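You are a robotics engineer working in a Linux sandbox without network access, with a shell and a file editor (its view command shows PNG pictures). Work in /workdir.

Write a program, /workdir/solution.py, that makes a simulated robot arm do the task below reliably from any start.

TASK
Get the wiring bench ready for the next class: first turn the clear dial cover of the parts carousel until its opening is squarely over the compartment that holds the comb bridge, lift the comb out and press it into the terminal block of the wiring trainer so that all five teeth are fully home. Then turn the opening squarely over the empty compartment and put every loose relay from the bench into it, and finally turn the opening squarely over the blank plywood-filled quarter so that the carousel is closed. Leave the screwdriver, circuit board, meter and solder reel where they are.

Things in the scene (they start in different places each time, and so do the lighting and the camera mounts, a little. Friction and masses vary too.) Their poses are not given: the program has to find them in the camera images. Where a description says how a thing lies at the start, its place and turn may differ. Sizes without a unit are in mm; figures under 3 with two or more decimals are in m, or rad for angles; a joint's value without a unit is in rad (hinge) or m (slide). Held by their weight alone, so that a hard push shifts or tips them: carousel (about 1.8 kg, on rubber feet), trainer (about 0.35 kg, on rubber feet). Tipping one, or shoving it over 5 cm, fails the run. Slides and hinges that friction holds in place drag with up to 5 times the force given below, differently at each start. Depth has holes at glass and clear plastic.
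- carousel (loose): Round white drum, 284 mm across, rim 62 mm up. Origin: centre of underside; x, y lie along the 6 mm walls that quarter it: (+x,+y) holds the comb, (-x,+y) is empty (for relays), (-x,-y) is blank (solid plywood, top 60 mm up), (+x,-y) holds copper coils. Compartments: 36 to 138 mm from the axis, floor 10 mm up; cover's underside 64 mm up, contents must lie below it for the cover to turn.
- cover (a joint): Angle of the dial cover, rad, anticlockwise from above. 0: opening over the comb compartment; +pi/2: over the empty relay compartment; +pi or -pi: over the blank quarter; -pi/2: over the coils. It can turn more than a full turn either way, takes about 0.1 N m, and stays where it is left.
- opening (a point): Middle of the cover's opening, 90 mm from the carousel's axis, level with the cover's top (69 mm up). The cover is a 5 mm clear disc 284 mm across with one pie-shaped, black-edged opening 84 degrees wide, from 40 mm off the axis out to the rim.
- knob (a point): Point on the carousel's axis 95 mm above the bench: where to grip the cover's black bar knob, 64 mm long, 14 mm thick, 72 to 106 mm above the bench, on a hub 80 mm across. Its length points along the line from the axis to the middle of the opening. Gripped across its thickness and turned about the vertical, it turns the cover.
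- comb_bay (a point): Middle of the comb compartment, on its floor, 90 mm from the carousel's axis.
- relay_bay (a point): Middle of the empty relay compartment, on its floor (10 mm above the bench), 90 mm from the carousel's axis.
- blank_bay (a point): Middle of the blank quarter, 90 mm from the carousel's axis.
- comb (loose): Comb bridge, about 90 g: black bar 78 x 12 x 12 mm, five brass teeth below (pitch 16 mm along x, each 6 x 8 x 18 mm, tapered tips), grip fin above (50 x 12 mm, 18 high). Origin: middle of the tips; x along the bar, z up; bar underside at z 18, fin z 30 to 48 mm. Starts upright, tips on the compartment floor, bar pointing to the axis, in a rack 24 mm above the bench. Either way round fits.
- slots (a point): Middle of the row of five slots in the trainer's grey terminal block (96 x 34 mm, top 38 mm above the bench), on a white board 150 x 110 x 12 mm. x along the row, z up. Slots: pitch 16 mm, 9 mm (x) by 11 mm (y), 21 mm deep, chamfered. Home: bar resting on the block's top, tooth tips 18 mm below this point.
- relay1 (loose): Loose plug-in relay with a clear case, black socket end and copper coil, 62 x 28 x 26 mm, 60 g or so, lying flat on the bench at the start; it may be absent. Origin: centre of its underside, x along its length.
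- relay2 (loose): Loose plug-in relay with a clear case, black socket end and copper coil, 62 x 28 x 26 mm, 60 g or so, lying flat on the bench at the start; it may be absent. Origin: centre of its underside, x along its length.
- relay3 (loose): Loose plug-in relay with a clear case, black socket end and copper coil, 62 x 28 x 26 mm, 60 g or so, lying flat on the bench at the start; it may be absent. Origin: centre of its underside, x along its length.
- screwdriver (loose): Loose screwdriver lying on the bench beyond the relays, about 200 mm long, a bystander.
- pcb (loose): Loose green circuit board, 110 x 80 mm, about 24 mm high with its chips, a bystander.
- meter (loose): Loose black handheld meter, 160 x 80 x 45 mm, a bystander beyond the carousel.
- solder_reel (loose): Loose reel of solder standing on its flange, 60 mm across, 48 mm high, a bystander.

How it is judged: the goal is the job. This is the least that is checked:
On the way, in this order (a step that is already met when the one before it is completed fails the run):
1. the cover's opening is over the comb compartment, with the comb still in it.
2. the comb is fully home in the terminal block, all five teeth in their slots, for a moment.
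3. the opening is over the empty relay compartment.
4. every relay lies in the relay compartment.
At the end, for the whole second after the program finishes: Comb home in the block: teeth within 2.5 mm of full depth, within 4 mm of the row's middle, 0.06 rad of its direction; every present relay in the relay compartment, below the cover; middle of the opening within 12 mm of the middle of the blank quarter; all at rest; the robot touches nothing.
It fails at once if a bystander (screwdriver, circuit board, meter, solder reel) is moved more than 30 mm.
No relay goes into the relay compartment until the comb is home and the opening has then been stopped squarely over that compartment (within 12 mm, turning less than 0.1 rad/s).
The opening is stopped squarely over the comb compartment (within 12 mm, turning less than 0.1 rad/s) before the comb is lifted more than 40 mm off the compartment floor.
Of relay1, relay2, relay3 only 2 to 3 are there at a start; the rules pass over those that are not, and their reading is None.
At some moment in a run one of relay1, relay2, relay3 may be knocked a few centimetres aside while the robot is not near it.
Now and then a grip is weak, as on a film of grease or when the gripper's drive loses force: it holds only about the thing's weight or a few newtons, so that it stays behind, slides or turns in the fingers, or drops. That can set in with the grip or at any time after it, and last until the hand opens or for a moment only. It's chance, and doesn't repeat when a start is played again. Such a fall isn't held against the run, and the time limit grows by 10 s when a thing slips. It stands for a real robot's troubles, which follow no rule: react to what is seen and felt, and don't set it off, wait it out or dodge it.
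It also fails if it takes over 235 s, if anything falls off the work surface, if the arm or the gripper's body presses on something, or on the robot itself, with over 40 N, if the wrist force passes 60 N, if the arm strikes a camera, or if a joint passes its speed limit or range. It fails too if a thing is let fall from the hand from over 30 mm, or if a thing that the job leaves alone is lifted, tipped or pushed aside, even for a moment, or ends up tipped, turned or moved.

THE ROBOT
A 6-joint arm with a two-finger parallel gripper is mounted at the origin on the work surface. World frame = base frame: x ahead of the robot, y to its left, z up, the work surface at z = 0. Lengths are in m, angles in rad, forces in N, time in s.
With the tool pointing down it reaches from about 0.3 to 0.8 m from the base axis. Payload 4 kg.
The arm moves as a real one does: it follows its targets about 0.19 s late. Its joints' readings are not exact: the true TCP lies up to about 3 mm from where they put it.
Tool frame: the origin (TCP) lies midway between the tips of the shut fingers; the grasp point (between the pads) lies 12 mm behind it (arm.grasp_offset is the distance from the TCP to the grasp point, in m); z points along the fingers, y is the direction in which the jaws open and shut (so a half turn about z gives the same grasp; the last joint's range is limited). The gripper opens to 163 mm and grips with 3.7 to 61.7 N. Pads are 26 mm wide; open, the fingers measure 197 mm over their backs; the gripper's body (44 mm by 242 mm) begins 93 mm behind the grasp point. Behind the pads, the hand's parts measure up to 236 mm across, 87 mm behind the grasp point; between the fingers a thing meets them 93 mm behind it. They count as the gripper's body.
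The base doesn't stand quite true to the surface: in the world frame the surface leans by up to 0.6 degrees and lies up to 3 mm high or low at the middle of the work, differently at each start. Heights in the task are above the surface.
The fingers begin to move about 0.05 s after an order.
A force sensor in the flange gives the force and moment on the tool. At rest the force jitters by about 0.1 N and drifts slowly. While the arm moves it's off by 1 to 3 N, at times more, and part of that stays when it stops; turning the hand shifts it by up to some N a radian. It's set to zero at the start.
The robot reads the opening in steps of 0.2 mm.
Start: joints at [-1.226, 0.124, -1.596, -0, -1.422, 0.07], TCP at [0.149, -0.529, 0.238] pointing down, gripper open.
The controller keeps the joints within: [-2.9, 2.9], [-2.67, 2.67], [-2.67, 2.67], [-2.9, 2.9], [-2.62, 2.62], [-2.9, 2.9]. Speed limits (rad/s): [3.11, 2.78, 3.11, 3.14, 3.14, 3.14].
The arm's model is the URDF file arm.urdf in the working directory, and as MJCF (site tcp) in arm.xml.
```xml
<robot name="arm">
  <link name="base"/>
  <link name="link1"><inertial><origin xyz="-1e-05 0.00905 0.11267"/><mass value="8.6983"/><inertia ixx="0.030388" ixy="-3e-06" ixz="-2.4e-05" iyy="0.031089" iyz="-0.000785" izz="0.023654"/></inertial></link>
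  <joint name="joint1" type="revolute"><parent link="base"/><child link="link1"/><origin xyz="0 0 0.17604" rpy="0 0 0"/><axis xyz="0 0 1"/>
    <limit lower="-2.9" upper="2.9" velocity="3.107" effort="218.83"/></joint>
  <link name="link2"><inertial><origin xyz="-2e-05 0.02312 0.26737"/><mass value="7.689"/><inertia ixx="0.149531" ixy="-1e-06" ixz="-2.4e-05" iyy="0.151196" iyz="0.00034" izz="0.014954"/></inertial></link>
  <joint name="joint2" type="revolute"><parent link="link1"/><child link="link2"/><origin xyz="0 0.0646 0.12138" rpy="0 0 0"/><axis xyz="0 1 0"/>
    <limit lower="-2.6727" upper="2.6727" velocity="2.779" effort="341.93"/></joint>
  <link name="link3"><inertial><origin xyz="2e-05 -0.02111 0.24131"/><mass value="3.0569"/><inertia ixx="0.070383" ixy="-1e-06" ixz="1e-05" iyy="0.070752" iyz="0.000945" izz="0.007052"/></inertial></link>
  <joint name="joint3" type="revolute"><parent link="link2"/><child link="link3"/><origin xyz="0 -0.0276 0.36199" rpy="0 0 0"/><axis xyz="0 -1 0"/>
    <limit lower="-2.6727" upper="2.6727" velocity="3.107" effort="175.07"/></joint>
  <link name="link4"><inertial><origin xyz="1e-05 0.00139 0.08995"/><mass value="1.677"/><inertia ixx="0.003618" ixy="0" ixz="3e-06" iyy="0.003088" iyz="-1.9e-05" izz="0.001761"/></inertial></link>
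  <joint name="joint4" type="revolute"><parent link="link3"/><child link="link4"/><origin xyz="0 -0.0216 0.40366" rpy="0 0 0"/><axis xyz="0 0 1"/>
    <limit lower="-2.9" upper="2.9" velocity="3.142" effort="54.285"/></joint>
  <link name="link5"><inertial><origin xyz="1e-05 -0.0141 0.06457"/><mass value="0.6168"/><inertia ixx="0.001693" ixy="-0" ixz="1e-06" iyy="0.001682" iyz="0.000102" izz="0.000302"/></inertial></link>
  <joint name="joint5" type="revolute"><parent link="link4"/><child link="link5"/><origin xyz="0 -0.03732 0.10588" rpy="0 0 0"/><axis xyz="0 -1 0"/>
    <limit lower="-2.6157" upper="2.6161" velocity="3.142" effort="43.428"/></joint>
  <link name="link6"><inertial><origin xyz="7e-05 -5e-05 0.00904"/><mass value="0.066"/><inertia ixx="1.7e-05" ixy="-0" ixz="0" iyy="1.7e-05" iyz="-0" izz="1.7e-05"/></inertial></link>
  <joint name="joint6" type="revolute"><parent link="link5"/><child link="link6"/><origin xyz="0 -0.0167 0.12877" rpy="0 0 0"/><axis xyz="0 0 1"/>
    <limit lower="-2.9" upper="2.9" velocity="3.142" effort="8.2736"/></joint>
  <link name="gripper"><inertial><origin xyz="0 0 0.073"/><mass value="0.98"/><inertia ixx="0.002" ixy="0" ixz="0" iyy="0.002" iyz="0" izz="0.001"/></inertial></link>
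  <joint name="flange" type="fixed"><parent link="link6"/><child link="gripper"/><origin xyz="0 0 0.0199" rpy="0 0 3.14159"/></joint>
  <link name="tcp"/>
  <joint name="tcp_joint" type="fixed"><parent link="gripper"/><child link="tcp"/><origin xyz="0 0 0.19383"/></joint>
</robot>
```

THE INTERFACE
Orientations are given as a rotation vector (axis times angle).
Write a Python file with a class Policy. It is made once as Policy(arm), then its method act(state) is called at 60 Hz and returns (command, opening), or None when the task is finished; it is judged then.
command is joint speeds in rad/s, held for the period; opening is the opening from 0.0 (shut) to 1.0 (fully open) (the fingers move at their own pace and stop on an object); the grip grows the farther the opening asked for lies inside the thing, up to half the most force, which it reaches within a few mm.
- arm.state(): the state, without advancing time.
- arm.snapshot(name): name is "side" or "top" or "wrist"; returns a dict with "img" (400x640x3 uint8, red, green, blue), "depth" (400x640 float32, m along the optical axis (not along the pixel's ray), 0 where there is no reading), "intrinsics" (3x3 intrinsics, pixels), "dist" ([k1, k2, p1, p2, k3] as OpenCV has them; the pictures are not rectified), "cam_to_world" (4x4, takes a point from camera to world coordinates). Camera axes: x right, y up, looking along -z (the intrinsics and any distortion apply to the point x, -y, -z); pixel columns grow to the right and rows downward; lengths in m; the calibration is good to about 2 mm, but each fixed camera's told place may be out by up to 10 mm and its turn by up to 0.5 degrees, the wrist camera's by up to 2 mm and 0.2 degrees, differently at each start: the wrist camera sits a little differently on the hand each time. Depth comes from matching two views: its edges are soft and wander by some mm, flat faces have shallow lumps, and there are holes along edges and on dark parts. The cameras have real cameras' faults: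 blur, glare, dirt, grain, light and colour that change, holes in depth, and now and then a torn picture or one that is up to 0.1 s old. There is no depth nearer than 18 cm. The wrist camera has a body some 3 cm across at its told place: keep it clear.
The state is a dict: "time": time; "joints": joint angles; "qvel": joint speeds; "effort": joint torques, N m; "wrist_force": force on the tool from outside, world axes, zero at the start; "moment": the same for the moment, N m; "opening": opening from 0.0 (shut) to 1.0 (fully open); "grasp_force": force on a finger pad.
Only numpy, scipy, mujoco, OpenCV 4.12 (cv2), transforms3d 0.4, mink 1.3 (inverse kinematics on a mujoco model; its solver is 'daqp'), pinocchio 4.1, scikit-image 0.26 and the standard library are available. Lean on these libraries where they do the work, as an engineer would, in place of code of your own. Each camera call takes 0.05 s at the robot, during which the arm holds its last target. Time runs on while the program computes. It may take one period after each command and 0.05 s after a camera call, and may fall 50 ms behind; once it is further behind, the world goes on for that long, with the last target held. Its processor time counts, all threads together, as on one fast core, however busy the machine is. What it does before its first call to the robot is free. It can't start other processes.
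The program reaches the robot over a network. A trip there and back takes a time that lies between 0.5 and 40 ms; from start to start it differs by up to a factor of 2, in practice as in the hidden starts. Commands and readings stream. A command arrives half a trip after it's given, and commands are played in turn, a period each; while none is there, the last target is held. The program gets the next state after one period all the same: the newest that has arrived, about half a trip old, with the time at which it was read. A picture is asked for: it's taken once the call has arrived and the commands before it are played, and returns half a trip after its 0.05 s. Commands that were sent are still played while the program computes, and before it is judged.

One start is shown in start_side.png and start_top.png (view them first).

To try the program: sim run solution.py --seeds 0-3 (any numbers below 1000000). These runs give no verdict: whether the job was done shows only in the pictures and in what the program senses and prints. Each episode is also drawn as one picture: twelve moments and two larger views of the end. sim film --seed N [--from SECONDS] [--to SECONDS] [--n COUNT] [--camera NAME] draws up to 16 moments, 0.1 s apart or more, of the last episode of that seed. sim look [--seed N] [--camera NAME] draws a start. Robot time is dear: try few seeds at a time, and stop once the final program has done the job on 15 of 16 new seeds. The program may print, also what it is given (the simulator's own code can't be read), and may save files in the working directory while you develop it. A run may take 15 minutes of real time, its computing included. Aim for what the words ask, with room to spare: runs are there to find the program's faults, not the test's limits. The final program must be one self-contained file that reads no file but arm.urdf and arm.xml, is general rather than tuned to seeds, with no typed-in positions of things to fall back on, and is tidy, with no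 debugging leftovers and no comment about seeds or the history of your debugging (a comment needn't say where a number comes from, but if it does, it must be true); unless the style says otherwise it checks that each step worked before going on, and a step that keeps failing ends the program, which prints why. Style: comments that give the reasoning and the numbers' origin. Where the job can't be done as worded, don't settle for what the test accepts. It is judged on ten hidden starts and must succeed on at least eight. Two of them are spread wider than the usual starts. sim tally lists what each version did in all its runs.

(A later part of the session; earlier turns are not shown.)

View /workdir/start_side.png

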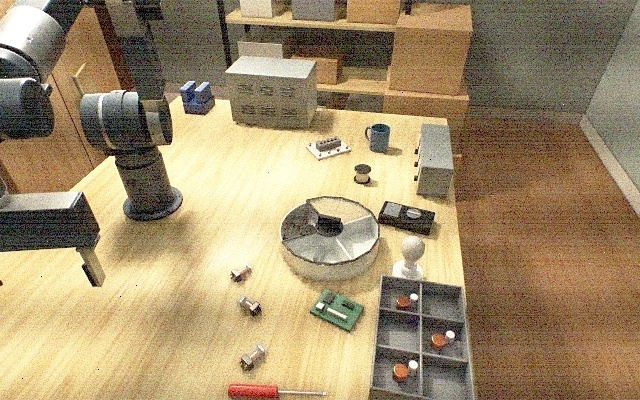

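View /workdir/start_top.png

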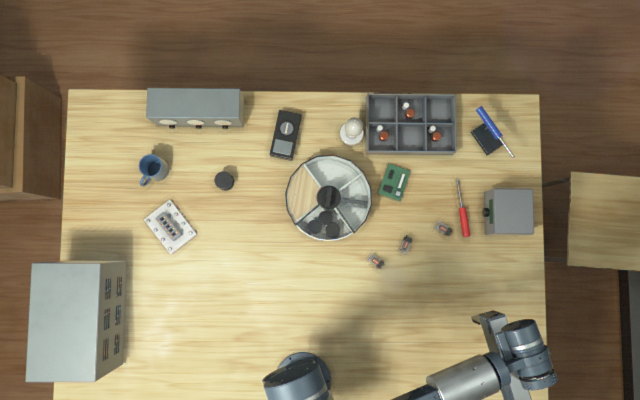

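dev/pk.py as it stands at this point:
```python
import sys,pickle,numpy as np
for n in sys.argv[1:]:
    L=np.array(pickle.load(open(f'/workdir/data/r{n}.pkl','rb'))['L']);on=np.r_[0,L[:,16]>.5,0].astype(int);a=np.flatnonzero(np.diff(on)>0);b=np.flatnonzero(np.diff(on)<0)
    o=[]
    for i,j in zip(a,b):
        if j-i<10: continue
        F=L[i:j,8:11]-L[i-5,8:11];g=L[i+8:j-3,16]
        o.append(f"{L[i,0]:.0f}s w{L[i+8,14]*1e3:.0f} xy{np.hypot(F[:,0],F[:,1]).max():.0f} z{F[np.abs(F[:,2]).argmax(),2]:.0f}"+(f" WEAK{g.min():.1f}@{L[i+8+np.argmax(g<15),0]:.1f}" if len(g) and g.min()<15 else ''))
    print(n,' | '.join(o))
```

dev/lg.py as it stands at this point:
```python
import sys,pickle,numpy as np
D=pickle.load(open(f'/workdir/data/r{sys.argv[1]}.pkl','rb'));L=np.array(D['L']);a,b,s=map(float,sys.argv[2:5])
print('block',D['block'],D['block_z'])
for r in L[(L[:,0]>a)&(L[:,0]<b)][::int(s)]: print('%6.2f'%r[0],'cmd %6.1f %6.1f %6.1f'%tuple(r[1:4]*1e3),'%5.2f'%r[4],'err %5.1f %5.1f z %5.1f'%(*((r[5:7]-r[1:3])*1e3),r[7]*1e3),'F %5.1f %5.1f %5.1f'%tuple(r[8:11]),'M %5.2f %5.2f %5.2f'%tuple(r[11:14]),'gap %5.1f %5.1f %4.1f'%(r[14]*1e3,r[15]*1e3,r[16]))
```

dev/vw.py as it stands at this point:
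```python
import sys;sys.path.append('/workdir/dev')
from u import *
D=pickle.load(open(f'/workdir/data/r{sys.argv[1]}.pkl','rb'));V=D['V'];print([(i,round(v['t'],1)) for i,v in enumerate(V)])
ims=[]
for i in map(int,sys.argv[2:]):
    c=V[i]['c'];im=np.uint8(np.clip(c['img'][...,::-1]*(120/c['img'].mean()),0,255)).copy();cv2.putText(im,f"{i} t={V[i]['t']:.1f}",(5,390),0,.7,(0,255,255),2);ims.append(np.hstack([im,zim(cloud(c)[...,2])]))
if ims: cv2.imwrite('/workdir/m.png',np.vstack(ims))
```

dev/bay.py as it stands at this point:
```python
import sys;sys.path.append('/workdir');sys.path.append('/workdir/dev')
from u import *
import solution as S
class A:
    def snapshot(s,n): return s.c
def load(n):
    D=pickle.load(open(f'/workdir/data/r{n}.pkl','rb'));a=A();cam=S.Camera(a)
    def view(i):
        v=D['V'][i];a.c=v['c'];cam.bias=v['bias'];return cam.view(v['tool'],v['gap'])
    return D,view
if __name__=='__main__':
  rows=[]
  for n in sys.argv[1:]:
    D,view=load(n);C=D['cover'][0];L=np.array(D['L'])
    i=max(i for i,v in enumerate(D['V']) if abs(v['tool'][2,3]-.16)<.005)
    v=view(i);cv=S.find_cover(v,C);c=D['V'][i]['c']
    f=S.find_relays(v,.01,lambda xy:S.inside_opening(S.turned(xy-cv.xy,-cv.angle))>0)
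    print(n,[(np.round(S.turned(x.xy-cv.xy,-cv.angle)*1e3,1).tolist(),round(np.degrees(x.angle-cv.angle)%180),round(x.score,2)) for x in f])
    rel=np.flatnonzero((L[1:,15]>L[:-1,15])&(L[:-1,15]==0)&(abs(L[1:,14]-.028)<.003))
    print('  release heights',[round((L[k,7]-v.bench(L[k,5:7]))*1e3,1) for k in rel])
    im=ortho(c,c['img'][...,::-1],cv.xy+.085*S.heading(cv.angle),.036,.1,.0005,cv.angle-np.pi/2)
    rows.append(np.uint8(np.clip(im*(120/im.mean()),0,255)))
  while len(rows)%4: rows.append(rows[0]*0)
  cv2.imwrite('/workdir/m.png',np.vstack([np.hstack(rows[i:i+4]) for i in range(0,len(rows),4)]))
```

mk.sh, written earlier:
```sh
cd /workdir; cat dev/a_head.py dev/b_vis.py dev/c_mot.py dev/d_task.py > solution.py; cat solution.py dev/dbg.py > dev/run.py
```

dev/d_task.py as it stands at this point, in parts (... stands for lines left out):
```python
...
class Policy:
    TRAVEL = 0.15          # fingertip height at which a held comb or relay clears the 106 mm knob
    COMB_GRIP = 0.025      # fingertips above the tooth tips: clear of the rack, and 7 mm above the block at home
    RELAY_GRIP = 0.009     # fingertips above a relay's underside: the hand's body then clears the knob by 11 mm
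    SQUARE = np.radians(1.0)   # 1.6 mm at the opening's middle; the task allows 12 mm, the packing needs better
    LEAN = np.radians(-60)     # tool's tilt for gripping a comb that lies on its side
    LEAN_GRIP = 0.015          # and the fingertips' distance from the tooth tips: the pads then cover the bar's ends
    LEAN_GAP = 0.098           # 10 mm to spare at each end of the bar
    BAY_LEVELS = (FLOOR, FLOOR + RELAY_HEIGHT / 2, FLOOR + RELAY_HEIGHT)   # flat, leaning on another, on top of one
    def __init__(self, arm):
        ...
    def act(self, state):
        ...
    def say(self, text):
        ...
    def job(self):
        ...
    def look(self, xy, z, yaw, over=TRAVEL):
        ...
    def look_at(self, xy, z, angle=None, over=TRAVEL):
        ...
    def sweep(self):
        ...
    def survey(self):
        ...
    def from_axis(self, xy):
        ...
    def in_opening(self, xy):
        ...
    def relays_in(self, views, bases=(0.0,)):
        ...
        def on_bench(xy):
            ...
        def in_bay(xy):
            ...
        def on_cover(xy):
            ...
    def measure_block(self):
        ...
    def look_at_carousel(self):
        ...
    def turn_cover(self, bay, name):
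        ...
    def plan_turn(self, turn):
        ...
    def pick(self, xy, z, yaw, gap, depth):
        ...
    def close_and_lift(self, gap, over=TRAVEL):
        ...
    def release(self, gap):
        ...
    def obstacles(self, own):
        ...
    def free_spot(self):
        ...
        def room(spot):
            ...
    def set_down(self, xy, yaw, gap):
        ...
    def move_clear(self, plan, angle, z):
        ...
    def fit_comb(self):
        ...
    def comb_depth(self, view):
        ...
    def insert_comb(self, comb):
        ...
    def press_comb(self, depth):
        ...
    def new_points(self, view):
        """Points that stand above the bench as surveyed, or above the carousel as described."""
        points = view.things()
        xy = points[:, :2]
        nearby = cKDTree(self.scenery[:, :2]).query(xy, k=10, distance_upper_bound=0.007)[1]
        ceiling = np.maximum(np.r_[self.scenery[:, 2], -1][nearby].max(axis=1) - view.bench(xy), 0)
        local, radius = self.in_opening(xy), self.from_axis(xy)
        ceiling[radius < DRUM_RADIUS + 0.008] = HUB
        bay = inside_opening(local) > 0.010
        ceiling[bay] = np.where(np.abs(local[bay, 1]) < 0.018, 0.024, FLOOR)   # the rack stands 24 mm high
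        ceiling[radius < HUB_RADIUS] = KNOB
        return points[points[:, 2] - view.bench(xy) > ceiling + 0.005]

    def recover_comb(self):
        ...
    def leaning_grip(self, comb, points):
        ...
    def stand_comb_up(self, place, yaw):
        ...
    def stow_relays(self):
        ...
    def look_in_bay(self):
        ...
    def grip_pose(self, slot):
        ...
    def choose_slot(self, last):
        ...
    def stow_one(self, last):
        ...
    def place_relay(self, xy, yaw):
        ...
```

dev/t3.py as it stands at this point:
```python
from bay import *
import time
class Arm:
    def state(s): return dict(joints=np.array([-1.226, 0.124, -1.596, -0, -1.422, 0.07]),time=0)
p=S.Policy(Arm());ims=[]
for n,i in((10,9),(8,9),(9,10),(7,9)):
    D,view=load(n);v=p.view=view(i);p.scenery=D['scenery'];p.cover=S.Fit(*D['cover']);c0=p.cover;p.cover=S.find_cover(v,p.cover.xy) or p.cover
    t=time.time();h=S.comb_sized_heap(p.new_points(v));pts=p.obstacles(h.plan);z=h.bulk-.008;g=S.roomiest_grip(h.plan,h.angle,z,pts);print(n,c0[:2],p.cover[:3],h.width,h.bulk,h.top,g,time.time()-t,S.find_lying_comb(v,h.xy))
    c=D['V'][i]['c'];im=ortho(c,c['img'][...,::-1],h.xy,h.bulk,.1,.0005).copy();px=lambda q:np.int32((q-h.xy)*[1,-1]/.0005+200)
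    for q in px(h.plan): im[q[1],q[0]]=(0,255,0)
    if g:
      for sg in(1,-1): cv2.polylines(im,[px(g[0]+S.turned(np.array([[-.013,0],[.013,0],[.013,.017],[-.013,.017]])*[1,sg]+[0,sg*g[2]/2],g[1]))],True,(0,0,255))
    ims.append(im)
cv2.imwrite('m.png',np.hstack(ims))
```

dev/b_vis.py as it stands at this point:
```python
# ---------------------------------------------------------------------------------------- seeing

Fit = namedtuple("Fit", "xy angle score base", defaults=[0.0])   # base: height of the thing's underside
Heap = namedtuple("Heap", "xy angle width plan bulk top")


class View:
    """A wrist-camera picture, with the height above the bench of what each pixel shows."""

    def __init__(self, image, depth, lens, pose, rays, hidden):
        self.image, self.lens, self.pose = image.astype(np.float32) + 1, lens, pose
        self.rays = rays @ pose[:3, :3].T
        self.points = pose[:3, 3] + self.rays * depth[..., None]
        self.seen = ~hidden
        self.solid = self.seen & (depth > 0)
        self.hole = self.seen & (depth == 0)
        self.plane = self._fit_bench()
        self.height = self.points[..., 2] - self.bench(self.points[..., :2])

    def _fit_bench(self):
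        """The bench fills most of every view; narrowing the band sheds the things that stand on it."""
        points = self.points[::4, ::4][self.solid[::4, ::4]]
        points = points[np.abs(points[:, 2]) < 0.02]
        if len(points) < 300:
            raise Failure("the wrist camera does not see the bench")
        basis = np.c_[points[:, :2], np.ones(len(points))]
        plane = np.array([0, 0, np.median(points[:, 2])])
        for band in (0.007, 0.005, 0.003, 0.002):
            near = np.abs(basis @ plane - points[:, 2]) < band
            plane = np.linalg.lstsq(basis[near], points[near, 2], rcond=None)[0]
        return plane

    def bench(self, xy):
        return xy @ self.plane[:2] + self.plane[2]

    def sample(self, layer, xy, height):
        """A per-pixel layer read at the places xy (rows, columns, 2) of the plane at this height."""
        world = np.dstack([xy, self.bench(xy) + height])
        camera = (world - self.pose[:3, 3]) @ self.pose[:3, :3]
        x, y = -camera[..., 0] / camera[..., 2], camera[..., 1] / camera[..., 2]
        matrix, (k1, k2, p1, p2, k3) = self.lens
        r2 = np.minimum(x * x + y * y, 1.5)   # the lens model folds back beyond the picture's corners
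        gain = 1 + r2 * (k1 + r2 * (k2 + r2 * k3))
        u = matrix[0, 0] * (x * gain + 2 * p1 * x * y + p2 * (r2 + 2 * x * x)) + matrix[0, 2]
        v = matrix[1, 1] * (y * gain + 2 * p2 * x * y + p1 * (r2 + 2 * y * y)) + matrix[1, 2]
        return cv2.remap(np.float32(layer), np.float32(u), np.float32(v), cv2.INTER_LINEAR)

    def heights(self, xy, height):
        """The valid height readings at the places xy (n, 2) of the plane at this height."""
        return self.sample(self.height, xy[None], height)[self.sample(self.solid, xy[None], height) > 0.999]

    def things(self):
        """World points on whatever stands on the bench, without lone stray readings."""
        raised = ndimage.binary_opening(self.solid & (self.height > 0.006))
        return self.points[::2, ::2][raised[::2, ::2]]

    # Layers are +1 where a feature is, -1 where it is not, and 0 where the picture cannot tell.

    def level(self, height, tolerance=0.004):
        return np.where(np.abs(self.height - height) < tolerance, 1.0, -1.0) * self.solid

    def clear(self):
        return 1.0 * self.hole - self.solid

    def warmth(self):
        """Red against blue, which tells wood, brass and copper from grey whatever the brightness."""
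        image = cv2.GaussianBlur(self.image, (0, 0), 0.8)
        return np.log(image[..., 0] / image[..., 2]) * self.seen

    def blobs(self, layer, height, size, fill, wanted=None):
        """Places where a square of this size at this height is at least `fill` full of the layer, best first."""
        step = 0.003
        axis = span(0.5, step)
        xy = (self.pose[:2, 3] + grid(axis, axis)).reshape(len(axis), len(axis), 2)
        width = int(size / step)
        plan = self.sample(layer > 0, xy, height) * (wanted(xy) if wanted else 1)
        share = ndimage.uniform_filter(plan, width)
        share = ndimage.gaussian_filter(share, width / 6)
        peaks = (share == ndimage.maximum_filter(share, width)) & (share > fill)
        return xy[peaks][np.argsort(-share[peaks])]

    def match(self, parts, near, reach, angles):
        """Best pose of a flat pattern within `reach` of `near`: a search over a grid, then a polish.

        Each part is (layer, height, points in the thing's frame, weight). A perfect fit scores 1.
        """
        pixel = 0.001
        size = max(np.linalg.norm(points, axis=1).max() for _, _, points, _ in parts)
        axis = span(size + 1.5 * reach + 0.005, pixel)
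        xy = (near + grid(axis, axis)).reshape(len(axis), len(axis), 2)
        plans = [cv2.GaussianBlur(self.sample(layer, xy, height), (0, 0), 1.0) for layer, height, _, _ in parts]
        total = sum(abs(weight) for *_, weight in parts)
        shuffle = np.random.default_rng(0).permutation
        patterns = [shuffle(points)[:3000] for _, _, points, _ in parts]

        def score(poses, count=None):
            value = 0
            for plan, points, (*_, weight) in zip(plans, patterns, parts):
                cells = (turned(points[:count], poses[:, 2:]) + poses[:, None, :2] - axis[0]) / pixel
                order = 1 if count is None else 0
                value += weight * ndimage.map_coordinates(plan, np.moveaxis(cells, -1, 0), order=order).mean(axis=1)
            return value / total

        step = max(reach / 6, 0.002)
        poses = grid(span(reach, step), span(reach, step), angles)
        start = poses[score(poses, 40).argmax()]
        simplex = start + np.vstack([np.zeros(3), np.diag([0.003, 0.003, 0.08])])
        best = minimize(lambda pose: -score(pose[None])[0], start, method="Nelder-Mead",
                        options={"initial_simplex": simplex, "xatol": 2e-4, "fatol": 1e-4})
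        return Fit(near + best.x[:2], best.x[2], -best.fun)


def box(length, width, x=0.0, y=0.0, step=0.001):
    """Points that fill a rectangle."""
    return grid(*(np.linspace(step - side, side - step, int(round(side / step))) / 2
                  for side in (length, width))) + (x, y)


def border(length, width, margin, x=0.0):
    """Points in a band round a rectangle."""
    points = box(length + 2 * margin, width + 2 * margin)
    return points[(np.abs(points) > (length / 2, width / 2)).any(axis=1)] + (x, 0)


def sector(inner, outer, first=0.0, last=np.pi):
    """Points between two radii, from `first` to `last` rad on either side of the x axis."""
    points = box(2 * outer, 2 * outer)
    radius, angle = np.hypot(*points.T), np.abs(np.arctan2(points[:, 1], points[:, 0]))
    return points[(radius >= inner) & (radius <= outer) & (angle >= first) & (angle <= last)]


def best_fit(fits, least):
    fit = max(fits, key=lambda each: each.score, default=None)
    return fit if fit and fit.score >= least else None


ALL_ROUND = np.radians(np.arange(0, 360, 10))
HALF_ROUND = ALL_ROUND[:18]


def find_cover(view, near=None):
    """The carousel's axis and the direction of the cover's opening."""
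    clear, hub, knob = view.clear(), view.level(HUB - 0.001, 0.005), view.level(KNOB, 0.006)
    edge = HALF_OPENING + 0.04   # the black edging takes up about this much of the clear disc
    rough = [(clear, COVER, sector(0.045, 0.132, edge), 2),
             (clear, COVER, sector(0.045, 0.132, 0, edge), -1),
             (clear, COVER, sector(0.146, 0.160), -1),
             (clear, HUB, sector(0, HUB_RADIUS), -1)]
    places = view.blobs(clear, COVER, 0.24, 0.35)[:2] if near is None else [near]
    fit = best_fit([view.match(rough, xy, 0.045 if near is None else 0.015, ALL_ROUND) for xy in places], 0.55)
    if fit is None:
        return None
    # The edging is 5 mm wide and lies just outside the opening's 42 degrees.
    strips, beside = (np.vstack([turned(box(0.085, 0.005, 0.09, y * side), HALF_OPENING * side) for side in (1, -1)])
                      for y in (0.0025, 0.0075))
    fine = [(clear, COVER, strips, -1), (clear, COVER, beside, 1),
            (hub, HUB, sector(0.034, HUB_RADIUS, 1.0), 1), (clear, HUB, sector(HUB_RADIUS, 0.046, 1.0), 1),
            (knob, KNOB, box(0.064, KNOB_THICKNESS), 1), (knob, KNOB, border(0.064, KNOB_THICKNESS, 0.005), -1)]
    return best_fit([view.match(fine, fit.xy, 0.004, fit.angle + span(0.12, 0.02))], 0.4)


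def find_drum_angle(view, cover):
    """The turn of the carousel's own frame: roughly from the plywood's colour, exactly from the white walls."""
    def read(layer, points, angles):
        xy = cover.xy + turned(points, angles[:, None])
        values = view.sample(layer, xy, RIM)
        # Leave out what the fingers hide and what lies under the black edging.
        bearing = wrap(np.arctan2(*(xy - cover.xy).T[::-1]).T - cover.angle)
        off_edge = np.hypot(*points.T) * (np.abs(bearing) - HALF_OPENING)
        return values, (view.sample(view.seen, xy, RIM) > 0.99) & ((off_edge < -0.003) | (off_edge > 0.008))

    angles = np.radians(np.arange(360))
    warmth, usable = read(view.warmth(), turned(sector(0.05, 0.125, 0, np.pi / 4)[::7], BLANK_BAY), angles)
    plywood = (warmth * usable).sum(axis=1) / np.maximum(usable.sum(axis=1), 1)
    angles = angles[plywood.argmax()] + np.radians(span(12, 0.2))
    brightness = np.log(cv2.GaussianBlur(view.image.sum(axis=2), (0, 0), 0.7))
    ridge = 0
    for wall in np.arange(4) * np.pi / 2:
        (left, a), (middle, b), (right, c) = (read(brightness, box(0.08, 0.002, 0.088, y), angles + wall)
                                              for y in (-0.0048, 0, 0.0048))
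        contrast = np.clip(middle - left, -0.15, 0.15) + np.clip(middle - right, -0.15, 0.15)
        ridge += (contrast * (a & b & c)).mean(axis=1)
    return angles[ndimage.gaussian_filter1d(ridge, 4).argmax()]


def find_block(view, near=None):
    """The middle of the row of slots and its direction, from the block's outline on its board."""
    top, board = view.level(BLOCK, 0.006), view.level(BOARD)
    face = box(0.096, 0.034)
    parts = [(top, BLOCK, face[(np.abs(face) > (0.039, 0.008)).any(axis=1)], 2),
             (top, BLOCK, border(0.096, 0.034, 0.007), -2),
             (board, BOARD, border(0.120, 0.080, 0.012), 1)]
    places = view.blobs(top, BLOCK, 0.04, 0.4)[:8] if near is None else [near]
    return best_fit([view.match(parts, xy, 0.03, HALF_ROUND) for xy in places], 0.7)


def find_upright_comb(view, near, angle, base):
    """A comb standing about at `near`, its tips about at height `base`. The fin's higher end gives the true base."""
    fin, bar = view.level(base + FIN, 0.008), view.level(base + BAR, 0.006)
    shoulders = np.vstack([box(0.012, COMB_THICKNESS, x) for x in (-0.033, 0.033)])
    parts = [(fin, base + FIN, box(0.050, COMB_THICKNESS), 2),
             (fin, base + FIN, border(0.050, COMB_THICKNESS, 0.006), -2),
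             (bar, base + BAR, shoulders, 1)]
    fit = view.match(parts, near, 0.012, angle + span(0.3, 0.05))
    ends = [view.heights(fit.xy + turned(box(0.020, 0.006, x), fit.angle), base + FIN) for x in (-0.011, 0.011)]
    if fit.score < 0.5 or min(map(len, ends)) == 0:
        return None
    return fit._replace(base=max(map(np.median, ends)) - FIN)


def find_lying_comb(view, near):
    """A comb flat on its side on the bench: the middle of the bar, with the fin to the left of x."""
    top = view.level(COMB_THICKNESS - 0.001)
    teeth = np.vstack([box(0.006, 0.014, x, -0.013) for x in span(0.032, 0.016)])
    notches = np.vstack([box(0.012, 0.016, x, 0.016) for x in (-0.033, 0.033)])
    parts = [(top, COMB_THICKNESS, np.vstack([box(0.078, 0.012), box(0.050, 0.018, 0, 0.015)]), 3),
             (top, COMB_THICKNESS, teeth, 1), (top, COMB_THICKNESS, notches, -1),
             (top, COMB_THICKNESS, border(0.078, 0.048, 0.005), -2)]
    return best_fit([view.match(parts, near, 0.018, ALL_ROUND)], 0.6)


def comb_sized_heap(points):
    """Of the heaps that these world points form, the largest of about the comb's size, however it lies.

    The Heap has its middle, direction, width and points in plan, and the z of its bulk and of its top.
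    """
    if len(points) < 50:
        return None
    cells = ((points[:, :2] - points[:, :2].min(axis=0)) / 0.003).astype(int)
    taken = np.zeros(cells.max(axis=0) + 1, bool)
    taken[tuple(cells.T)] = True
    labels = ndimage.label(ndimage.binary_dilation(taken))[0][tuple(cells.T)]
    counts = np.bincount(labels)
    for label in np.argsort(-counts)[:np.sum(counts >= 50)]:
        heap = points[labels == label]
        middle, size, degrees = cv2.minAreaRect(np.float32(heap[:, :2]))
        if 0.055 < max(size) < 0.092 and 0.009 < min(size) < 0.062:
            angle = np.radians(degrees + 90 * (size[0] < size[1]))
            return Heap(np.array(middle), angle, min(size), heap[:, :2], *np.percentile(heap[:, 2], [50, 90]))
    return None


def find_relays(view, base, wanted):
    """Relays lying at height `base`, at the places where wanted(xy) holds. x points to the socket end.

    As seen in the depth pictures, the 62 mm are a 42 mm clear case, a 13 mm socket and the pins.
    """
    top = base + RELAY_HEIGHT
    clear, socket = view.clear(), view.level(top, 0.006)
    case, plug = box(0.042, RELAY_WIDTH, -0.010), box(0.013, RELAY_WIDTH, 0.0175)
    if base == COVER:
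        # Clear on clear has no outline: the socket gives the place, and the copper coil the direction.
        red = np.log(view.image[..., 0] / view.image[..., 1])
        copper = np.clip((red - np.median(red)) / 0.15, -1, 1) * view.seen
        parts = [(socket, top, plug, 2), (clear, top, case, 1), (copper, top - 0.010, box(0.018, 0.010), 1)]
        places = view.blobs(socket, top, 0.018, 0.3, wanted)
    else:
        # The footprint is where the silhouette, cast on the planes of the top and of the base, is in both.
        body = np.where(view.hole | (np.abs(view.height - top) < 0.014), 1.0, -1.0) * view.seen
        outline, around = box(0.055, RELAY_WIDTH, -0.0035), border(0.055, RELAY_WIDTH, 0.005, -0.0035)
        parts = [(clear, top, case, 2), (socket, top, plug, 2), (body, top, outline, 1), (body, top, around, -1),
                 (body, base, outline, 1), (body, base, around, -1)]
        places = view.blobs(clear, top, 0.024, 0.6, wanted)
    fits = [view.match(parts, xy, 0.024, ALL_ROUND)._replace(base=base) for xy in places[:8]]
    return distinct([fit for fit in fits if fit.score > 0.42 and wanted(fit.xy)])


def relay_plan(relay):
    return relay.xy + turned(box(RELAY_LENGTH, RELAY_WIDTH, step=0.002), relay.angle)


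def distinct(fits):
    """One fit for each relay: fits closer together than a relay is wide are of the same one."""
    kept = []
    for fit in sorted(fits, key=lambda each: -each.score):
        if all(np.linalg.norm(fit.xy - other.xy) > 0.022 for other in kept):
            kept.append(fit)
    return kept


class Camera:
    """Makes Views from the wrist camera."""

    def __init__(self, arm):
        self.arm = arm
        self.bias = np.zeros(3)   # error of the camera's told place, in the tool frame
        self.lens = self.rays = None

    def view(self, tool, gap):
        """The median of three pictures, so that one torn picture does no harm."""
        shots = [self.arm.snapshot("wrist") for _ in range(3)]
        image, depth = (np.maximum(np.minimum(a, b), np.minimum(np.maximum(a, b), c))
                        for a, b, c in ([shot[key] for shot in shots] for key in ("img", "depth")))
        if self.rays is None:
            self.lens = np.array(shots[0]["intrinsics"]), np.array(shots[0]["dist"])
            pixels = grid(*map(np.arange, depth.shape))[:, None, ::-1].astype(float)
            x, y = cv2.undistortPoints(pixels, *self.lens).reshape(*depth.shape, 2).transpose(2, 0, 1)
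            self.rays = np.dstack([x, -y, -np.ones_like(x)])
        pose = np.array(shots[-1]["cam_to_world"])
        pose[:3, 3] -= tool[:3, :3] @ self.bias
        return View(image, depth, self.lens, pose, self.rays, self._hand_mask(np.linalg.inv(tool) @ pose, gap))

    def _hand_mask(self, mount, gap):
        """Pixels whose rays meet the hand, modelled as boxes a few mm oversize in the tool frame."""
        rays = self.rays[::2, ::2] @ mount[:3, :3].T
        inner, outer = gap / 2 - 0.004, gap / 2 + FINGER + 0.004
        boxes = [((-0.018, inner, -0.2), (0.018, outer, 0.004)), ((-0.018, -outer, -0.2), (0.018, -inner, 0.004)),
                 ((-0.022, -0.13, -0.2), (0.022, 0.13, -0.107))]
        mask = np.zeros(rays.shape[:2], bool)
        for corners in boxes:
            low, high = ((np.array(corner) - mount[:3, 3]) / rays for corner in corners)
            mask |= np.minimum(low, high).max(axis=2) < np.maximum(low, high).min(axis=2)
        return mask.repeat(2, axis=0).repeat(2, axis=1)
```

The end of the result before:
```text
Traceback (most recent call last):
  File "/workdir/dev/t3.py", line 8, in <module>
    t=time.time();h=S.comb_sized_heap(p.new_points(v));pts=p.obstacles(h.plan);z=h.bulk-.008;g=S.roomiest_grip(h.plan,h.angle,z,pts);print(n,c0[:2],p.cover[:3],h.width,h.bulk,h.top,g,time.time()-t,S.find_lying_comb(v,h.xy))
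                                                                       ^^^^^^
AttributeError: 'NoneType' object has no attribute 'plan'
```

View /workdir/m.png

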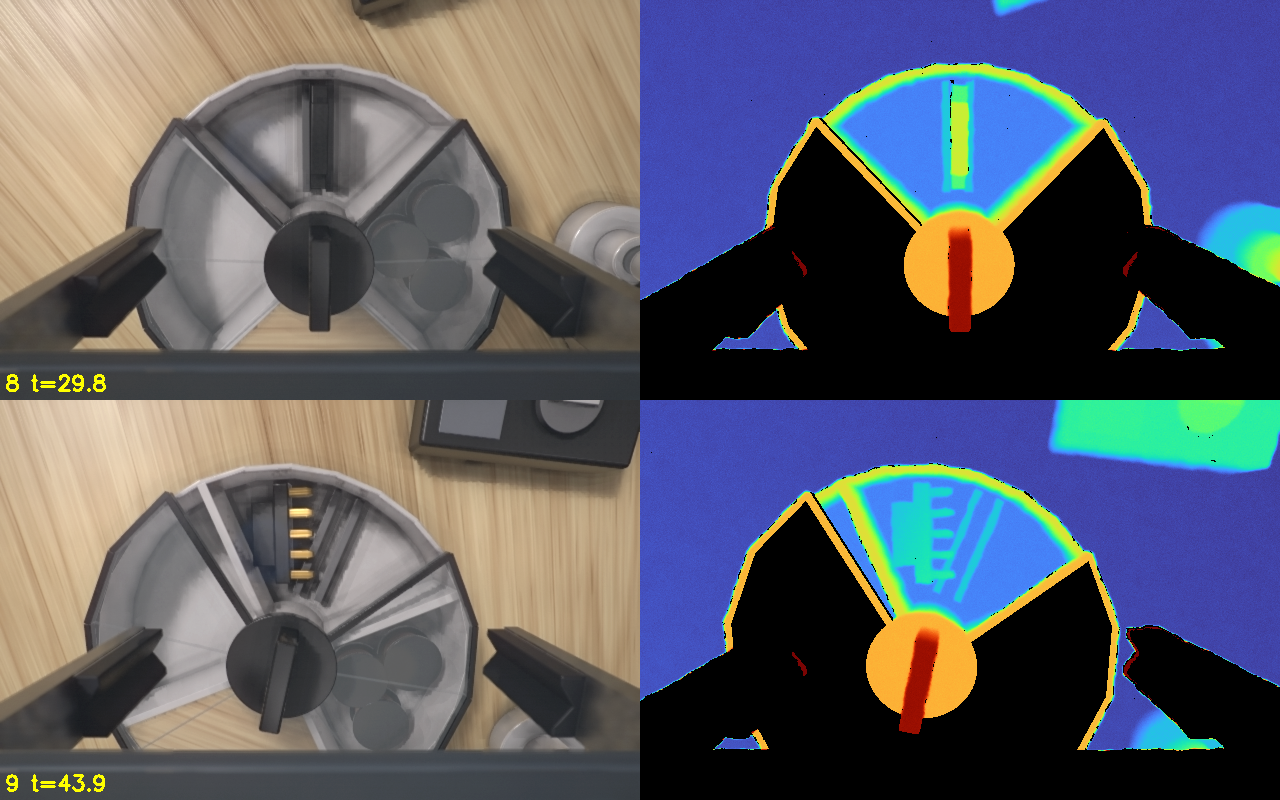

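```bash
cd /workdir; python - <<'E'
s=open('dev/d_task.py').read()
s=s.replace("local, radius = self.in_opening(xy), self.from_axis(xy)","local, radius = turned(xy - self.cover.xy, -self.drum_angle - COMB_BAY), self.from_axis(xy)")
s=s.replace("bay = inside_opening(local) > 0.010","bay = np.minimum(inside_opening(local), inside_opening(self.in_opening(xy))) > 0.008")
s=s.replace("np.abs(local[bay, 1]) < 0.018, 0.024, FLOOR)   # the rack stands 24 mm high","np.abs(local[bay, 1]) < 0.016, 0.024, FLOOR)   # the rack stands 24 mm high")
open('dev/d_task.py','w').write(s)
s=open('dev/t3.py').read()
s=s.replace("c0=p.cover;","c0=p.cover;p.drum_angle=c0.angle-S.COMB_BAY;")
open('dev/t3.py','w').write(s)
E
sh dev/mk.sh; python dev/t3.py
```

View /workdir/m.png

```text
10 (array([ 0.6163, -0.0137]), np.float64(0.9750513583090519)) (array([ 0.6163, -0.0137]), np.float64(1.1721217824639332), np.float64(0.7172585129737854)) 0.04933955520391464 0.026425676180671875 0.03052182029141426 None 1.838130235671997 None
8 (array([0.5342, 0.0051]), np.float64(5.329968754706459)) (array([0.5342, 0.0051]), np.float64(5.329968754706459), np.float64(0.8338014483451843)) 0.050148624926805496 0.012840255502823472 0.013675358765065116 (array([0.3686, 0.2234]), np.float64(4.279649271696624), np.float64(0.08478041662096546)) 0.03589487075805664 Fit(xy=array([0.3681, 0.2226]), angle=np.float64(2.714218555591641), score=np.float64(0.8922739624977112), base=0.0)
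9 (array([0.58  , 0.1635]), np.float64(2.5900094228743997)) (array([0.5799, 0.1626]), np.float64(2.575847140924937), np.float64(0.701397716999054)) 0.061819616705179214 0.08058669002258928 0.08137508668681898 (array([0.5328, 0.0433]), np.float64(0.016626780475637204), np.float64(0.06475596750507613)) 0.046033382415771484 None
7 (array([0.4995, 0.1207]), np.float64(3.9752651153716188)) (array([0.4995, 0.1207]), np.float64(3.9752651153716188), np.float64(0.825265645980835)) 0.04866030067205429 0.017098500863366284 0.01800390778181309 (array([0.2738, 0.1982]), np.float64(0.7248023935875211), np.float64(0.05354444236630987)) 0.03243207931518555 Fit(xy=array([0.2742, 0.1967]), angle=np.float64(0.7062036418347957), score=np.float64(0.8869048357009888), base=0.0)
```

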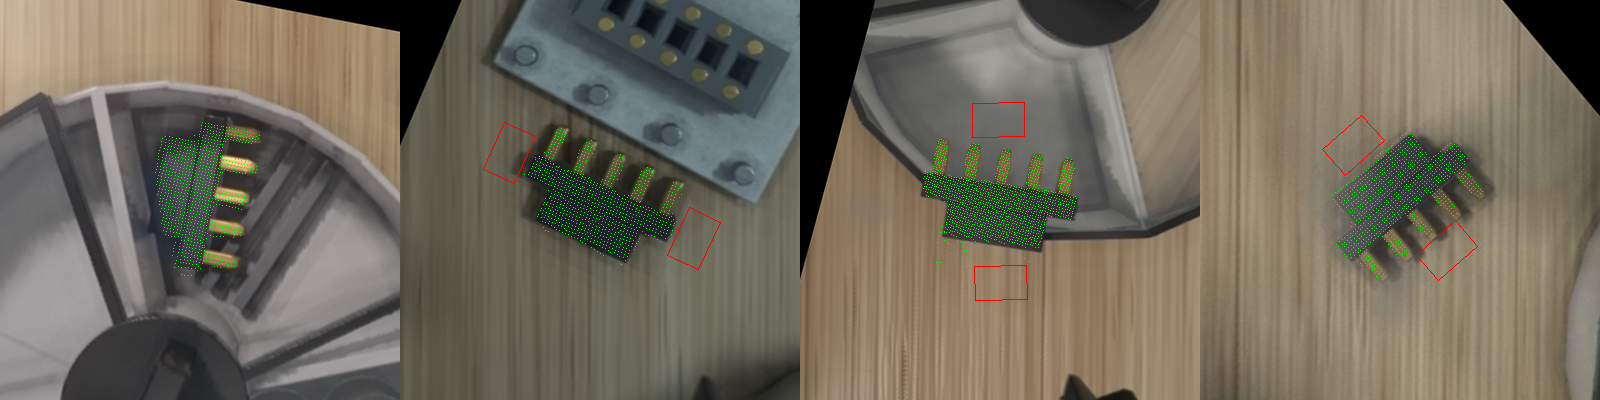

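```bash
cd /workdir; sed -i 's/0.055 < max(size) < 0.092 and 0.009 < min(size) < 0.062/0.055 < max(size) < 0.096 and 0.009 < min(size) < 0.072/' dev/b_vis.py; sh dev/mk.sh
cat > dev/inj2.py <<'E'

_Q=Policy
class Policy(_Q):
    n=0
    def fit_comb(s):
        return iter(())
    def turn_cover(s,b,n):
        if b!=COMB_BAY: yield from super().turn_cover(b,n)
    def place_relay(s,xy,yaw):
        h=s.hand; s.n+=1
        if s.n==1:
            p=s.cover.xy+0.09*heading(s.cover.angle+1.6); z=COVER
        elif s.n==3 and s.stowed:
            p=s.stowed[0].xy*0.75+0.25*(s.cover.xy+.08*heading(s.cover.angle)); z=0.036; yaw=h.yaw_for(p,s.cover.angle)
            p=s.cover.xy+turned(np.array([.092,.018]),s.cover.angle)
        elif s.n==5:
            p=s.cover.xy+0.178*heading(-2.4); z=0; yaw=h.yaw_for(p,-2.4+1.57)
            yield from h.travel(p,0.02,yaw,0.15); yield from h.settle(); yield from h.lower(0,4,.012); yield from h.fingers(.06); yield from h.wait(.2)
            yield from h.rise(.1); yield from h.fingers(0); q=s.cover.xy+0.225*heading(-2.4)
            yield from h.travel(q,0.01,yaw,0.1); yield from h.move(s.cover.xy+(.142+.032+.017)*heading(-2.4),0.01,speed=.03); yield from h.settle(); yield from h.move(q,.01); yield from h.rise(.15)
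            s.say('INJECTED'); h.last_held=p; return False
        else: return (yield from super().place_relay(xy,yaw))
        yield from h.travel(p,z+0.025,yaw,0.15); yield from h.settle(); yield from h.lower(z,4,.012); yield from s.release(0.036); s.say('INJECTED')
        return s.n==3
E
cat dev/run.py dev/inj2.py > dev/run_r.py; sim run dev/run_r.py --seeds 3
cat > dev/inj3.py <<'E'

_Q=Policy
class Policy(_Q):
    n=0
    def close_and_lift(s,gap,over=0.15):
        h=s.hand; s.n+=1
        if s.n>3 or abs(h.tilt)>0 or s.from_axis(h.place[:2])>.14: return (yield from super().close_and_lift(gap,over))
        yield from h.fingers(0); z=h.place[2]; up=[0,.025,.05,.09][s.n]
        yield from h.move(h.place[:2],.15,speed=.16,unless=lambda:h.tool()[2,3]>z+up)
        yield from h.fingers(gap); yield from h.rise(.15); s.say('INJECTED'); return False
    def turn_cover(s,b,n):
        if b!=COMB_BAY: raise Failure('test over')
        yield from super().turn_cover(b,n)
E
cat dev/run.py dev/inj3.py > dev/run_d.py; sim run dev/run_d.py --seeds 9
```

```text
seed 3: ran (226.79 s, 9.08 s of it while the program computed)
  peaks (forces smoothed over 0.04 s; joint_speed as a share of its limit): {'wrist_N': 45.69, 'joint_speed': 0.55}
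  printed:
      8.2 s  found the carousel, the block and 3 relays
     30.1 s  opening is over the relay compartment, 0.9 degrees off
     45.9 s  INJECTED
     78.3 s  INJECTED
     81.3 s  moving a relay into the open
    139.4 s  INJECTED
    144.1 s  moving a relay into the open
    180.9 s  the way into the compartment is blocked
    193.9 s  opening is over the relay compartment, 0.2 degrees off
    212.5 s  all 3 relays lie in their compartment
    224.7 s  opening is over the blank quarter, 1.1 degrees off
    224.7 s  done
    log 11 bias [0.001  0.0003 0.    ]
seed 3 drawn, picture: /workdir/pics/film_16_3.png
1 run
seed 9: ran (110.82 s, 3.55 s of it while the program computed)
  peaks (forces smoothed over 0.04 s; joint_speed as a share of its limit): {'wrist_N': 19.41, 'joint_speed': 0.54}
  printed:
      8.2 s  found the carousel, the block and 2 relays
     28.3 s  opening is over the comb compartment, 0.4 degrees off
     35.6 s  INJECTED
     42.6 s  INJECTED
     43.7 s  moving the fallen comb into the open
     52.9 s  INJECTED
     54.3 s  moving the fallen comb into the open
     72.9 s  standing the fallen comb up
     92.8 s  the comb has landed upright
    109.0 s  comb is home: teeth 18.3 mm deep
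    109.0 s  stopped: test over
    log 12 bias [0.0014 0.0011 0.    ]
seed 9 drawn, picture: /workdir/pics/film_17_9.png
1 run
```

```bash
cd /workdir; python dev/pk.py 11; python dev/lg.py 11 179.5 181.3 6; python dev/vw.py 11; cat > dev/t4.py <<'E'
from bay import *
for n in (11,1,2,3,4):
  D,view=load(n)
  for i,x in enumerate(D['V']):
    z=x['tool'][2,3]
    if abs(z-.16)<.005 or abs(z-.23)<.005:
        c=S.find_cover(view(i),D['cover'][0]); print(n,i,round(x['t']),round(z,2),c and (c.xy*1e3).round(1),c and round(np.degrees(c.angle)%360,1),c and round(c.score,2))
E
python dev/t4.py
```

```text
11 23s w14 xy21 z16 | 38s w28 xy4 z13 | 53s w28 xy3 z13 | 71s w28 xy17 z19 | 86s w28 xy4 z39 | 108s w28 xy5 z12 | 127s w28 xy9 z40 | 133s w58 xy24 z16 WEAK4.6@133.3 | 152s w62 xy12 z60 | 174s w28 xy7 z28 | 201s w28 xy6 z24 WEAK5.2@209.8 | 219s w14 xy8 z3
block (array([0.43438965, 0.3810594 ]), np.float64(0.5105307170449566), np.float64(0.8505887985229492), 0.0) 0.034968831446203615
179.51 cmd  627.8   99.2   83.2  2.88 err  -0.3   0.1 z  88.2 F  -0.6  -3.4  -0.7 M -0.04 -0.00  0.02 gap  27.8   0.0 26.1
179.61 cmd  627.8   99.2   83.2  2.88 err   0.1   0.2 z  85.2 F  -0.9  -2.3  -0.9 M -0.03  0.00  0.03 gap  27.8   0.0 26.1
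179.71 cmd  627.8   99.2   83.2  2.88 err   0.8   0.4 z  85.0 F  -0.4  -2.5  -1.0 M -0.03 -0.00  0.03 gap  27.8   0.0 26.1
179.81 cmd  627.8   99.2   83.2  2.88 err   1.2   0.4 z  84.9 F  -0.9  -2.8  -0.4 M -0.04 -0.00  0.02 gap  27.8   0.0 26.1
179.91 cmd  627.8   99.2   83.2  2.88 err   1.0   0.4 z  84.7 F  -0.6  -2.9  -0.8 M -0.04 -0.01  0.03 gap  27.8   0.0 26.1
180.01 cmd  627.8   99.2   83.2  2.88 err   0.8   0.4 z  84.5 F  -0.4  -2.9  -0.9 M -0.04 -0.01  0.02 gap  27.8   0.0 26.1
180.11 cmd  627.7   99.2   82.3  2.88 err   0.9   0.4 z  84.5 F  -0.3  -2.8  -0.8 M -0.05  0.00  0.02 gap  27.8   0.0 26.1
180.21 cmd  627.5   99.1   80.5  2.88 err   1.2   0.5 z  84.2 F  -0.3  -2.8  -0.7 M -0.04 -0.01  0.02 gap  27.8   0.0 26.1
180.31 cmd  627.3   99.0   78.7  2.88 err   1.2   0.6 z  83.0 F  -0.9  -2.3  -1.0 M -0.04 -0.01  0.02 gap  27.8   0.0 26.1
180.41 cmd  627.2   99.0   76.9  2.88 err   0.9   0.6 z  81.1 F  -0.6  -2.4  -0.7 M -0.04 -0.00  0.01 gap  27.8   0.0 26.1
180.51 cmd  627.2   98.9   75.1  2.88 err   0.7   0.5 z  79.2 F  -0.6  -2.3  -0.1 M -0.05 -0.01  0.03 gap  27.8   0.0 26.1
180.61 cmd  627.2   98.9   73.3  2.88 err   0.8   0.6 z  77.6 F  -0.3  -2.4   0.7 M -0.02 -0.03  0.02 gap  27.8   0.0 26.1
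180.71 cmd  627.1   98.8   71.5  2.88 err   0.9   0.7 z  75.9 F   0.4  -2.2   0.2 M  0.01 -0.07  0.00 gap  27.8   0.0 26.1
180.81 cmd  627.1   98.8   69.7  2.88 err   0.9   0.7 z  74.0 F   0.0  -2.1   1.0 M  0.05 -0.09  0.01 gap  27.8   0.0 26.1
180.97 cmd  627.0   98.7   75.2  2.88 err   1.2   1.1 z  72.5 F   0.5  -1.2   1.4 M  0.26 -0.13 -0.03 gap  27.8   0.0 30.9
181.07 cmd  627.0   98.7   85.1  2.88 err   1.1   1.1 z  72.5 F   1.5  -0.2   1.6 M  0.38 -0.34 -0.05 gap  27.8   0.0 30.9
181.17 cmd  627.0   98.7  101.2  2.88 err  -1.9   0.4 z  74.6 F   0.2  -2.5  -3.0 M -0.04  0.00  0.02 gap  27.8   0.0 30.8
181.27 cmd  627.0   98.7  119.6  2.88 err  -3.7  -0.3 z  84.3 F  -1.6  -3.2  -2.7 M -0.04  0.02  0.01 gap  27.8   0.0 30.9
[(0, 1.9), (1, 3.9), (2, 6.1), (3, 8.2), (4, 12.5), (5, 16.0), (6, 18.8), (7, 30.1), (8, 31.6), (9, 34.2), (10, 47.8), (11, 49.5), (12, 63.8), (13, 66.8), (14, 80.0), (15, 81.3), (16, 100.2), (17, 103.5), (18, 120.7), (19, 123.5), (20, 141.6), (21, 144.1), (22, 165.4), (23, 168.9), (24, 193.9), (25, 196.9), (26, 212.5), (27, 214.5), (28, 224.7)]
11 6 19 0.23 [568.3  53.5] 239.8 0.77
11 7 30 0.23 [566.5  51.4] 41.1 0.76
11 8 32 0.16 [566.2  51.7] 41.1 0.73
11 10 48 0.16 [566.1  52. ] 41.2 0.72
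11 12 64 0.16 [566.   51.9] 41.2 0.73
11 14 80 0.16 [566.2  51.6] 41.2 0.72
11 16 100 0.16 [566.4  52.5] 41.3 0.73
11 18 121 0.16 [566.5  51.6] 41.1 0.74
11 20 142 0.16 [573.3  59.4] 41.2 0.73
11 22 165 0.16 [573.   58.7] 41.0 0.73
11 24 194 0.23 [574.   58.8] 41.4 0.78
11 26 213 0.16 [572.9  59.2] 41.0 0.74
11 27 215 0.23 [573.9  58.8] 41.3 0.77
11 28 225 0.23 [575.4  57.8] 131.1 0.77
1 6 20 0.23 [545.3  52.8] 51.2 0.75
1 7 29 0.23 [546.   53.1] 161.7 0.74
1 10 49 0.23 [545.9  53.5] 161.9 0.81
1 11 58 0.23 [545.5  54.2] 251.9 0.81
1 12 60 0.16 [546.3  53.6] 252.0 0.45
1 14 78 0.16 [546.1  53.6] 251.9 0.61
1 16 95 0.16 [546.6  54. ] 251.9 0.6
1 18 114 0.16 [545.9  54.1] 251.9 0.72
1 19 116 0.23 [546.3  54.2] 251.5 0.75
1 20 126 0.23 [545.2  53.7] 342.7 0.76
2 6 19 0.23 [568.3  53.5] 239.8 0.77
2 7 28 0.23 [566.6  53.3] 311.6 0.76
2 10 48 0.23 [566.9  52.9] 311.2 0.78
2 11 57 0.23 [566.4  51.8] 41.8 0.77
2 12 59 0.16 [566.   51.9] 41.7 0.73
2 14 77 0.16 [565.7  52. ] 41.7 0.73
2 16 95 0.16 [566.2  51.8] 41.6 0.73
2 18 113 0.16 [566.4  53. ] 41.9 0.73
2 19 116 0.23 [567.5  52.1] 41.9 0.82
2 20 126 0.23 [567.7  52.3] 131.3 0.83
3 6 19 0.23 [560.9  26. ] 49.7 0.79
3 7 30 0.23 [561.1  26.5] 193.6 0.83
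3 11 56 0.23 [561.1  26.8] 193.9 0.83
3 12 65 0.23 [561.   26.9] 283.2 0.82
3 13 72 0.23 [561.1  26.9] 284.1 0.81
3 14 74 0.16 [561.5  27. ] 284.2 0.46
3 16 91 0.16 [561.   26.9] 284.2 0.62
3 18 109 0.16 [560.9  27.9] 284.1 0.73
3 20 125 0.16 [560.9  27.1] 284.1 0.72
3 21 128 0.23 [561.1  27.3] 283.9 0.81
3 22 138 0.23 [559.9  26.7] 14.4 0.77
4 6 19 0.23 [633.9  28. ] 169.8 0.84
4 7 29 0.23 [634.2  28.2] 309.0 0.82
4 10 49 0.23 [634.   28.3] 308.7 0.82
4 11 59 0.23 [633.3  27.2] 39.6 0.76
4 12 60 0.16 [632.7  27.5] 39.6 0.73
4 14 79 0.16 [632.4  27.7] 39.7 0.72
4 16 96 0.16 [633.   27.7] 39.5 0.73
4 18 116 0.16 [633.2  27.8] 39.5 0.71
4 19 118 0.23 [633.4  27.6] 39.2 0.77
4 20 127 0.23 [635.   27.2] 129.3 0.76
```

```bash
cd /workdir; python - <<'E'
import pickle,numpy as np
np.set_printoptions(precision=1,suppress=True,linewidth=200)
for n,a,b in((11,152,164),(11,86,99),(11,127,133)):
    L=np.array(pickle.load(open(f'data/r{n}.pkl','rb'))['L']);m=np.flatnonzero((L[:,0]>a)&(L[:,0]<b));k=m[L[m,10].argmax()]
    print(L[k,0],L[k,1:3]*1e3);print(L[k-7:k+10,3]*1e3,L[k-7:k+10,7]*1e3,L[k-7:k+10,10],sep='\n')
E
```

```text
160.8083 [ 210.7 -265.7]
[ 0.3  0.  -0.2 -0.4  3.2  3.2  3.2  3.2  3.2  3.2  3.2  3.2  3.2  3.2  3.2  3.2  3.2]
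[3.5 3.3 3.1 2.8 2.7 2.7 2.7 2.6 2.6 2.3 2.1 2.3 2.1 2.1 2.2 2.1 2.1]
[-0.5 -0.7 -0.9 -0.5 18.  35.9 50.8 59.4 54.2  0.6 -2.   2.4  0.6 -0.3  0.7  0.2 -0.2]
95.6 [ 210.5 -265.8]
[-0.2 -0.4 -0.7  2.9  2.9  2.9  2.9  2.9  2.9  2.9  2.9  2.9  2.9  2.9  2.9  2.9  2.9]
[3.1 2.8 2.6 2.4 2.3 2.3 2.2 2.2 1.9 1.7 1.8 1.7 1.6 1.7 1.7 1.7 1.7]
[-0.8 -0.6  0.5  8.  18.6 28.7 34.9 39.3  0.  -2.2  1.7 -0.6 -1.3  0.1 -0.4 -0.7  0.2]
130.6833 [435.3 -68.8]
[118.6 115.1 111.6 108.  104.2 100.5  96.6  92.8  88.9  85.   81.1  77.2  73.4  69.5  65.8  62.   58.4]
[147.5 146.1 144.4 142.5 140.3 137.9 135.3 132.5 129.5 126.4 123.2 119.9 116.5 113.  109.4 105.8 102.2]
[ 0.4  0.9  0.8 -0.1  0.3  0.4  0.4  1.1 -0.6 -1.2 -0.4 -0.9 -0.7 -1.1 -1.3 -1.1 -0.3]
```

```bash
cd /workdir; cat > dev/t5.py <<'E'
from bay import *
from scipy import ndimage as ndi
import sys
for n in map(int,sys.argv[1:]):
  D,view=load(n);sc=D['scenery']
  if n==1:
    t=sc[sc[:,2]>.085];c=((t[:,:2]+2)/.015).astype(int);g=np.zeros(c.max(0)+1,bool);g[tuple(c.T)]=1;l=ndi.label(g,np.ones((3,3)))[0][tuple(c.T)]
    for k in np.unique(l): print((l==k).sum(),t[l==k].min(0),t[l==k].max(0))
  for i,x in enumerate(D['V']):
    if abs(x['tool'][2,3]-.23)<.005 and i in (6,7,len(D['V'])-1):
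        v=view(i);c=S.find_cover(v,D['cover'][0]) or S.find_cover(v);a=S.find_drum_angle(v,c);o=[]
        im=cv2.GaussianBlur(v.image,(0,0),.8)
        for lay in (v.warmth(),(np.minimum(im[...,0],im[...,1])-im[...,2])/im.mean(),(im[...,0]-im[...,2])/im.mean()):
            xy=c.xy+S.turned(S.sector(.05,.125,0,.75)[::7],(a+S.BLANK_BAY+np.arange(4)*np.pi/2)[:,None]);o.append(np.round(v.sample(lay,xy,.062).mean(1),2))
        print(n,i,round(np.degrees(a)%360,1),*o)
E
python dev/t5.py 0 1 2 3 4 5 6 9 10
```

```text
0 6 225.6 [ 0.25 -0.03 -0.1  -0.06] [ 0.25 -0.04 -0.1  -0.08] [ 0.34 -0.02 -0.1  -0.08]
0 7 225.6 [ 0.26 -0.1  -0.07 -0.06] [ 0.25 -0.08 -0.05 -0.08] [ 0.33 -0.08 -0.05 -0.08]
0 24 225.2 [ 0.37 -0.1  -0.08 -0.08] [ 0.31 -0.08 -0.09 -0.09] [ 0.43 -0.08 -0.09 -0.08]
2325 [0.0455 0.5858 0.0851] [0.3977 0.6602 0.2345]
137 [0.5222 0.0236 0.0852] [0.5725 0.0893 0.1077]
1 6 117.6 [0.33 0.06 0.02 0.03] [0.23 0.01 0.01 0.02] [0.45 0.04 0.03 0.05]
1 7 118.2 [0.34 0.01 0.05 0.03] [0.24 0.   0.02 0.02] [0.46 0.01 0.06 0.05]
1 20 117.4 [0.44 0.02 0.02 0.04] [0.29 0.01 0.01 0.01] [0.56 0.02 0.04 0.04]
2 6 266.8 [0.31 0.03 0.   0.01] [0.24 0.01 0.   0.02] [0.46 0.02 0.01 0.02]
2 7 266.6 [ 0.32 -0.02  0.04  0.01] [ 0.23 -0.01  0.03  0.02] [ 0.45 -0.01  0.04  0.02]
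2 20 267.2 [ 0.43 -0.02  0.    0.01] [ 0.29 -0.02  0.01 -0.01] [ 0.55 -0.02  0.01  0.01]
3 6 149.0 [ 0.33 -0.04 -0.05 -0.03] [ 0.34 -0.04 -0.06 -0.05] [ 0.42 -0.04 -0.06 -0.05]
3 7 149.0 [ 0.28 -0.07 -0.01 -0.04] [ 0.33 -0.06 -0.02 -0.05] [ 0.4  -0.06 -0.02 -0.05]
3 22 148.8 [ 0.39 -0.06 -0.05 -0.03] [ 0.39 -0.06 -0.06 -0.05] [ 0.5  -0.06 -0.06 -0.03]
4 6 264.6 [0.37 0.03 0.03 0.02] [0.3  0.02 0.03 0.03] [0.5  0.02 0.04 0.04]
4 7 264.4 [0.34 0.02 0.05 0.02] [0.28 0.01 0.03 0.03] [0.46 0.02 0.04 0.03]
4 20 265.0 [0.41 0.02 0.04 0.  ] [ 0.32  0.01  0.04 -0.01] [0.53 0.02 0.05 0.01]
5 6 183.2 [ 0.21 -0.1  -0.09 -0.07] [ 0.17 -0.09 -0.1  -0.09] [ 0.26 -0.09 -0.1  -0.09]
5 7 183.2 [ 0.17 -0.11 -0.06 -0.07] [ 0.15 -0.11 -0.04 -0.09] [ 0.22 -0.11 -0.04 -0.09]
6 6 260.6 [ 0.09 -0.26 -0.27 -0.24] [ 0.12 -0.16 -0.26 -0.3 ] [ 0.12 -0.16 -0.26 -0.3 ]
6 7 260.4 [ 0.09 -0.29 -0.25 -0.24] [ 0.12 -0.24 -0.21 -0.31] [ 0.12 -0.24 -0.21 -0.31]
9 6 103.6 [ 0.34 -0.    0.02  0.03] [ 0.26 -0.    0.02  0.04] [0.45 0.   0.03 0.04]
9 7 102.8 [ 0.27 -0.01  0.06  0.03] [ 0.23 -0.    0.05  0.04] [ 0.39 -0.    0.06  0.05]
10 6 11.0 [ 0.32 -0.01 -0.03 -0.02] [ 0.24 -0.01 -0.04 -0.03] [ 0.43 -0.   -0.03 -0.02]
10 7 11.0 [ 0.31 -0.03  0.02  0.01] [ 0.21 -0.02 -0.01 -0.01] [ 0.39 -0.02  0.02  0.01]
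```

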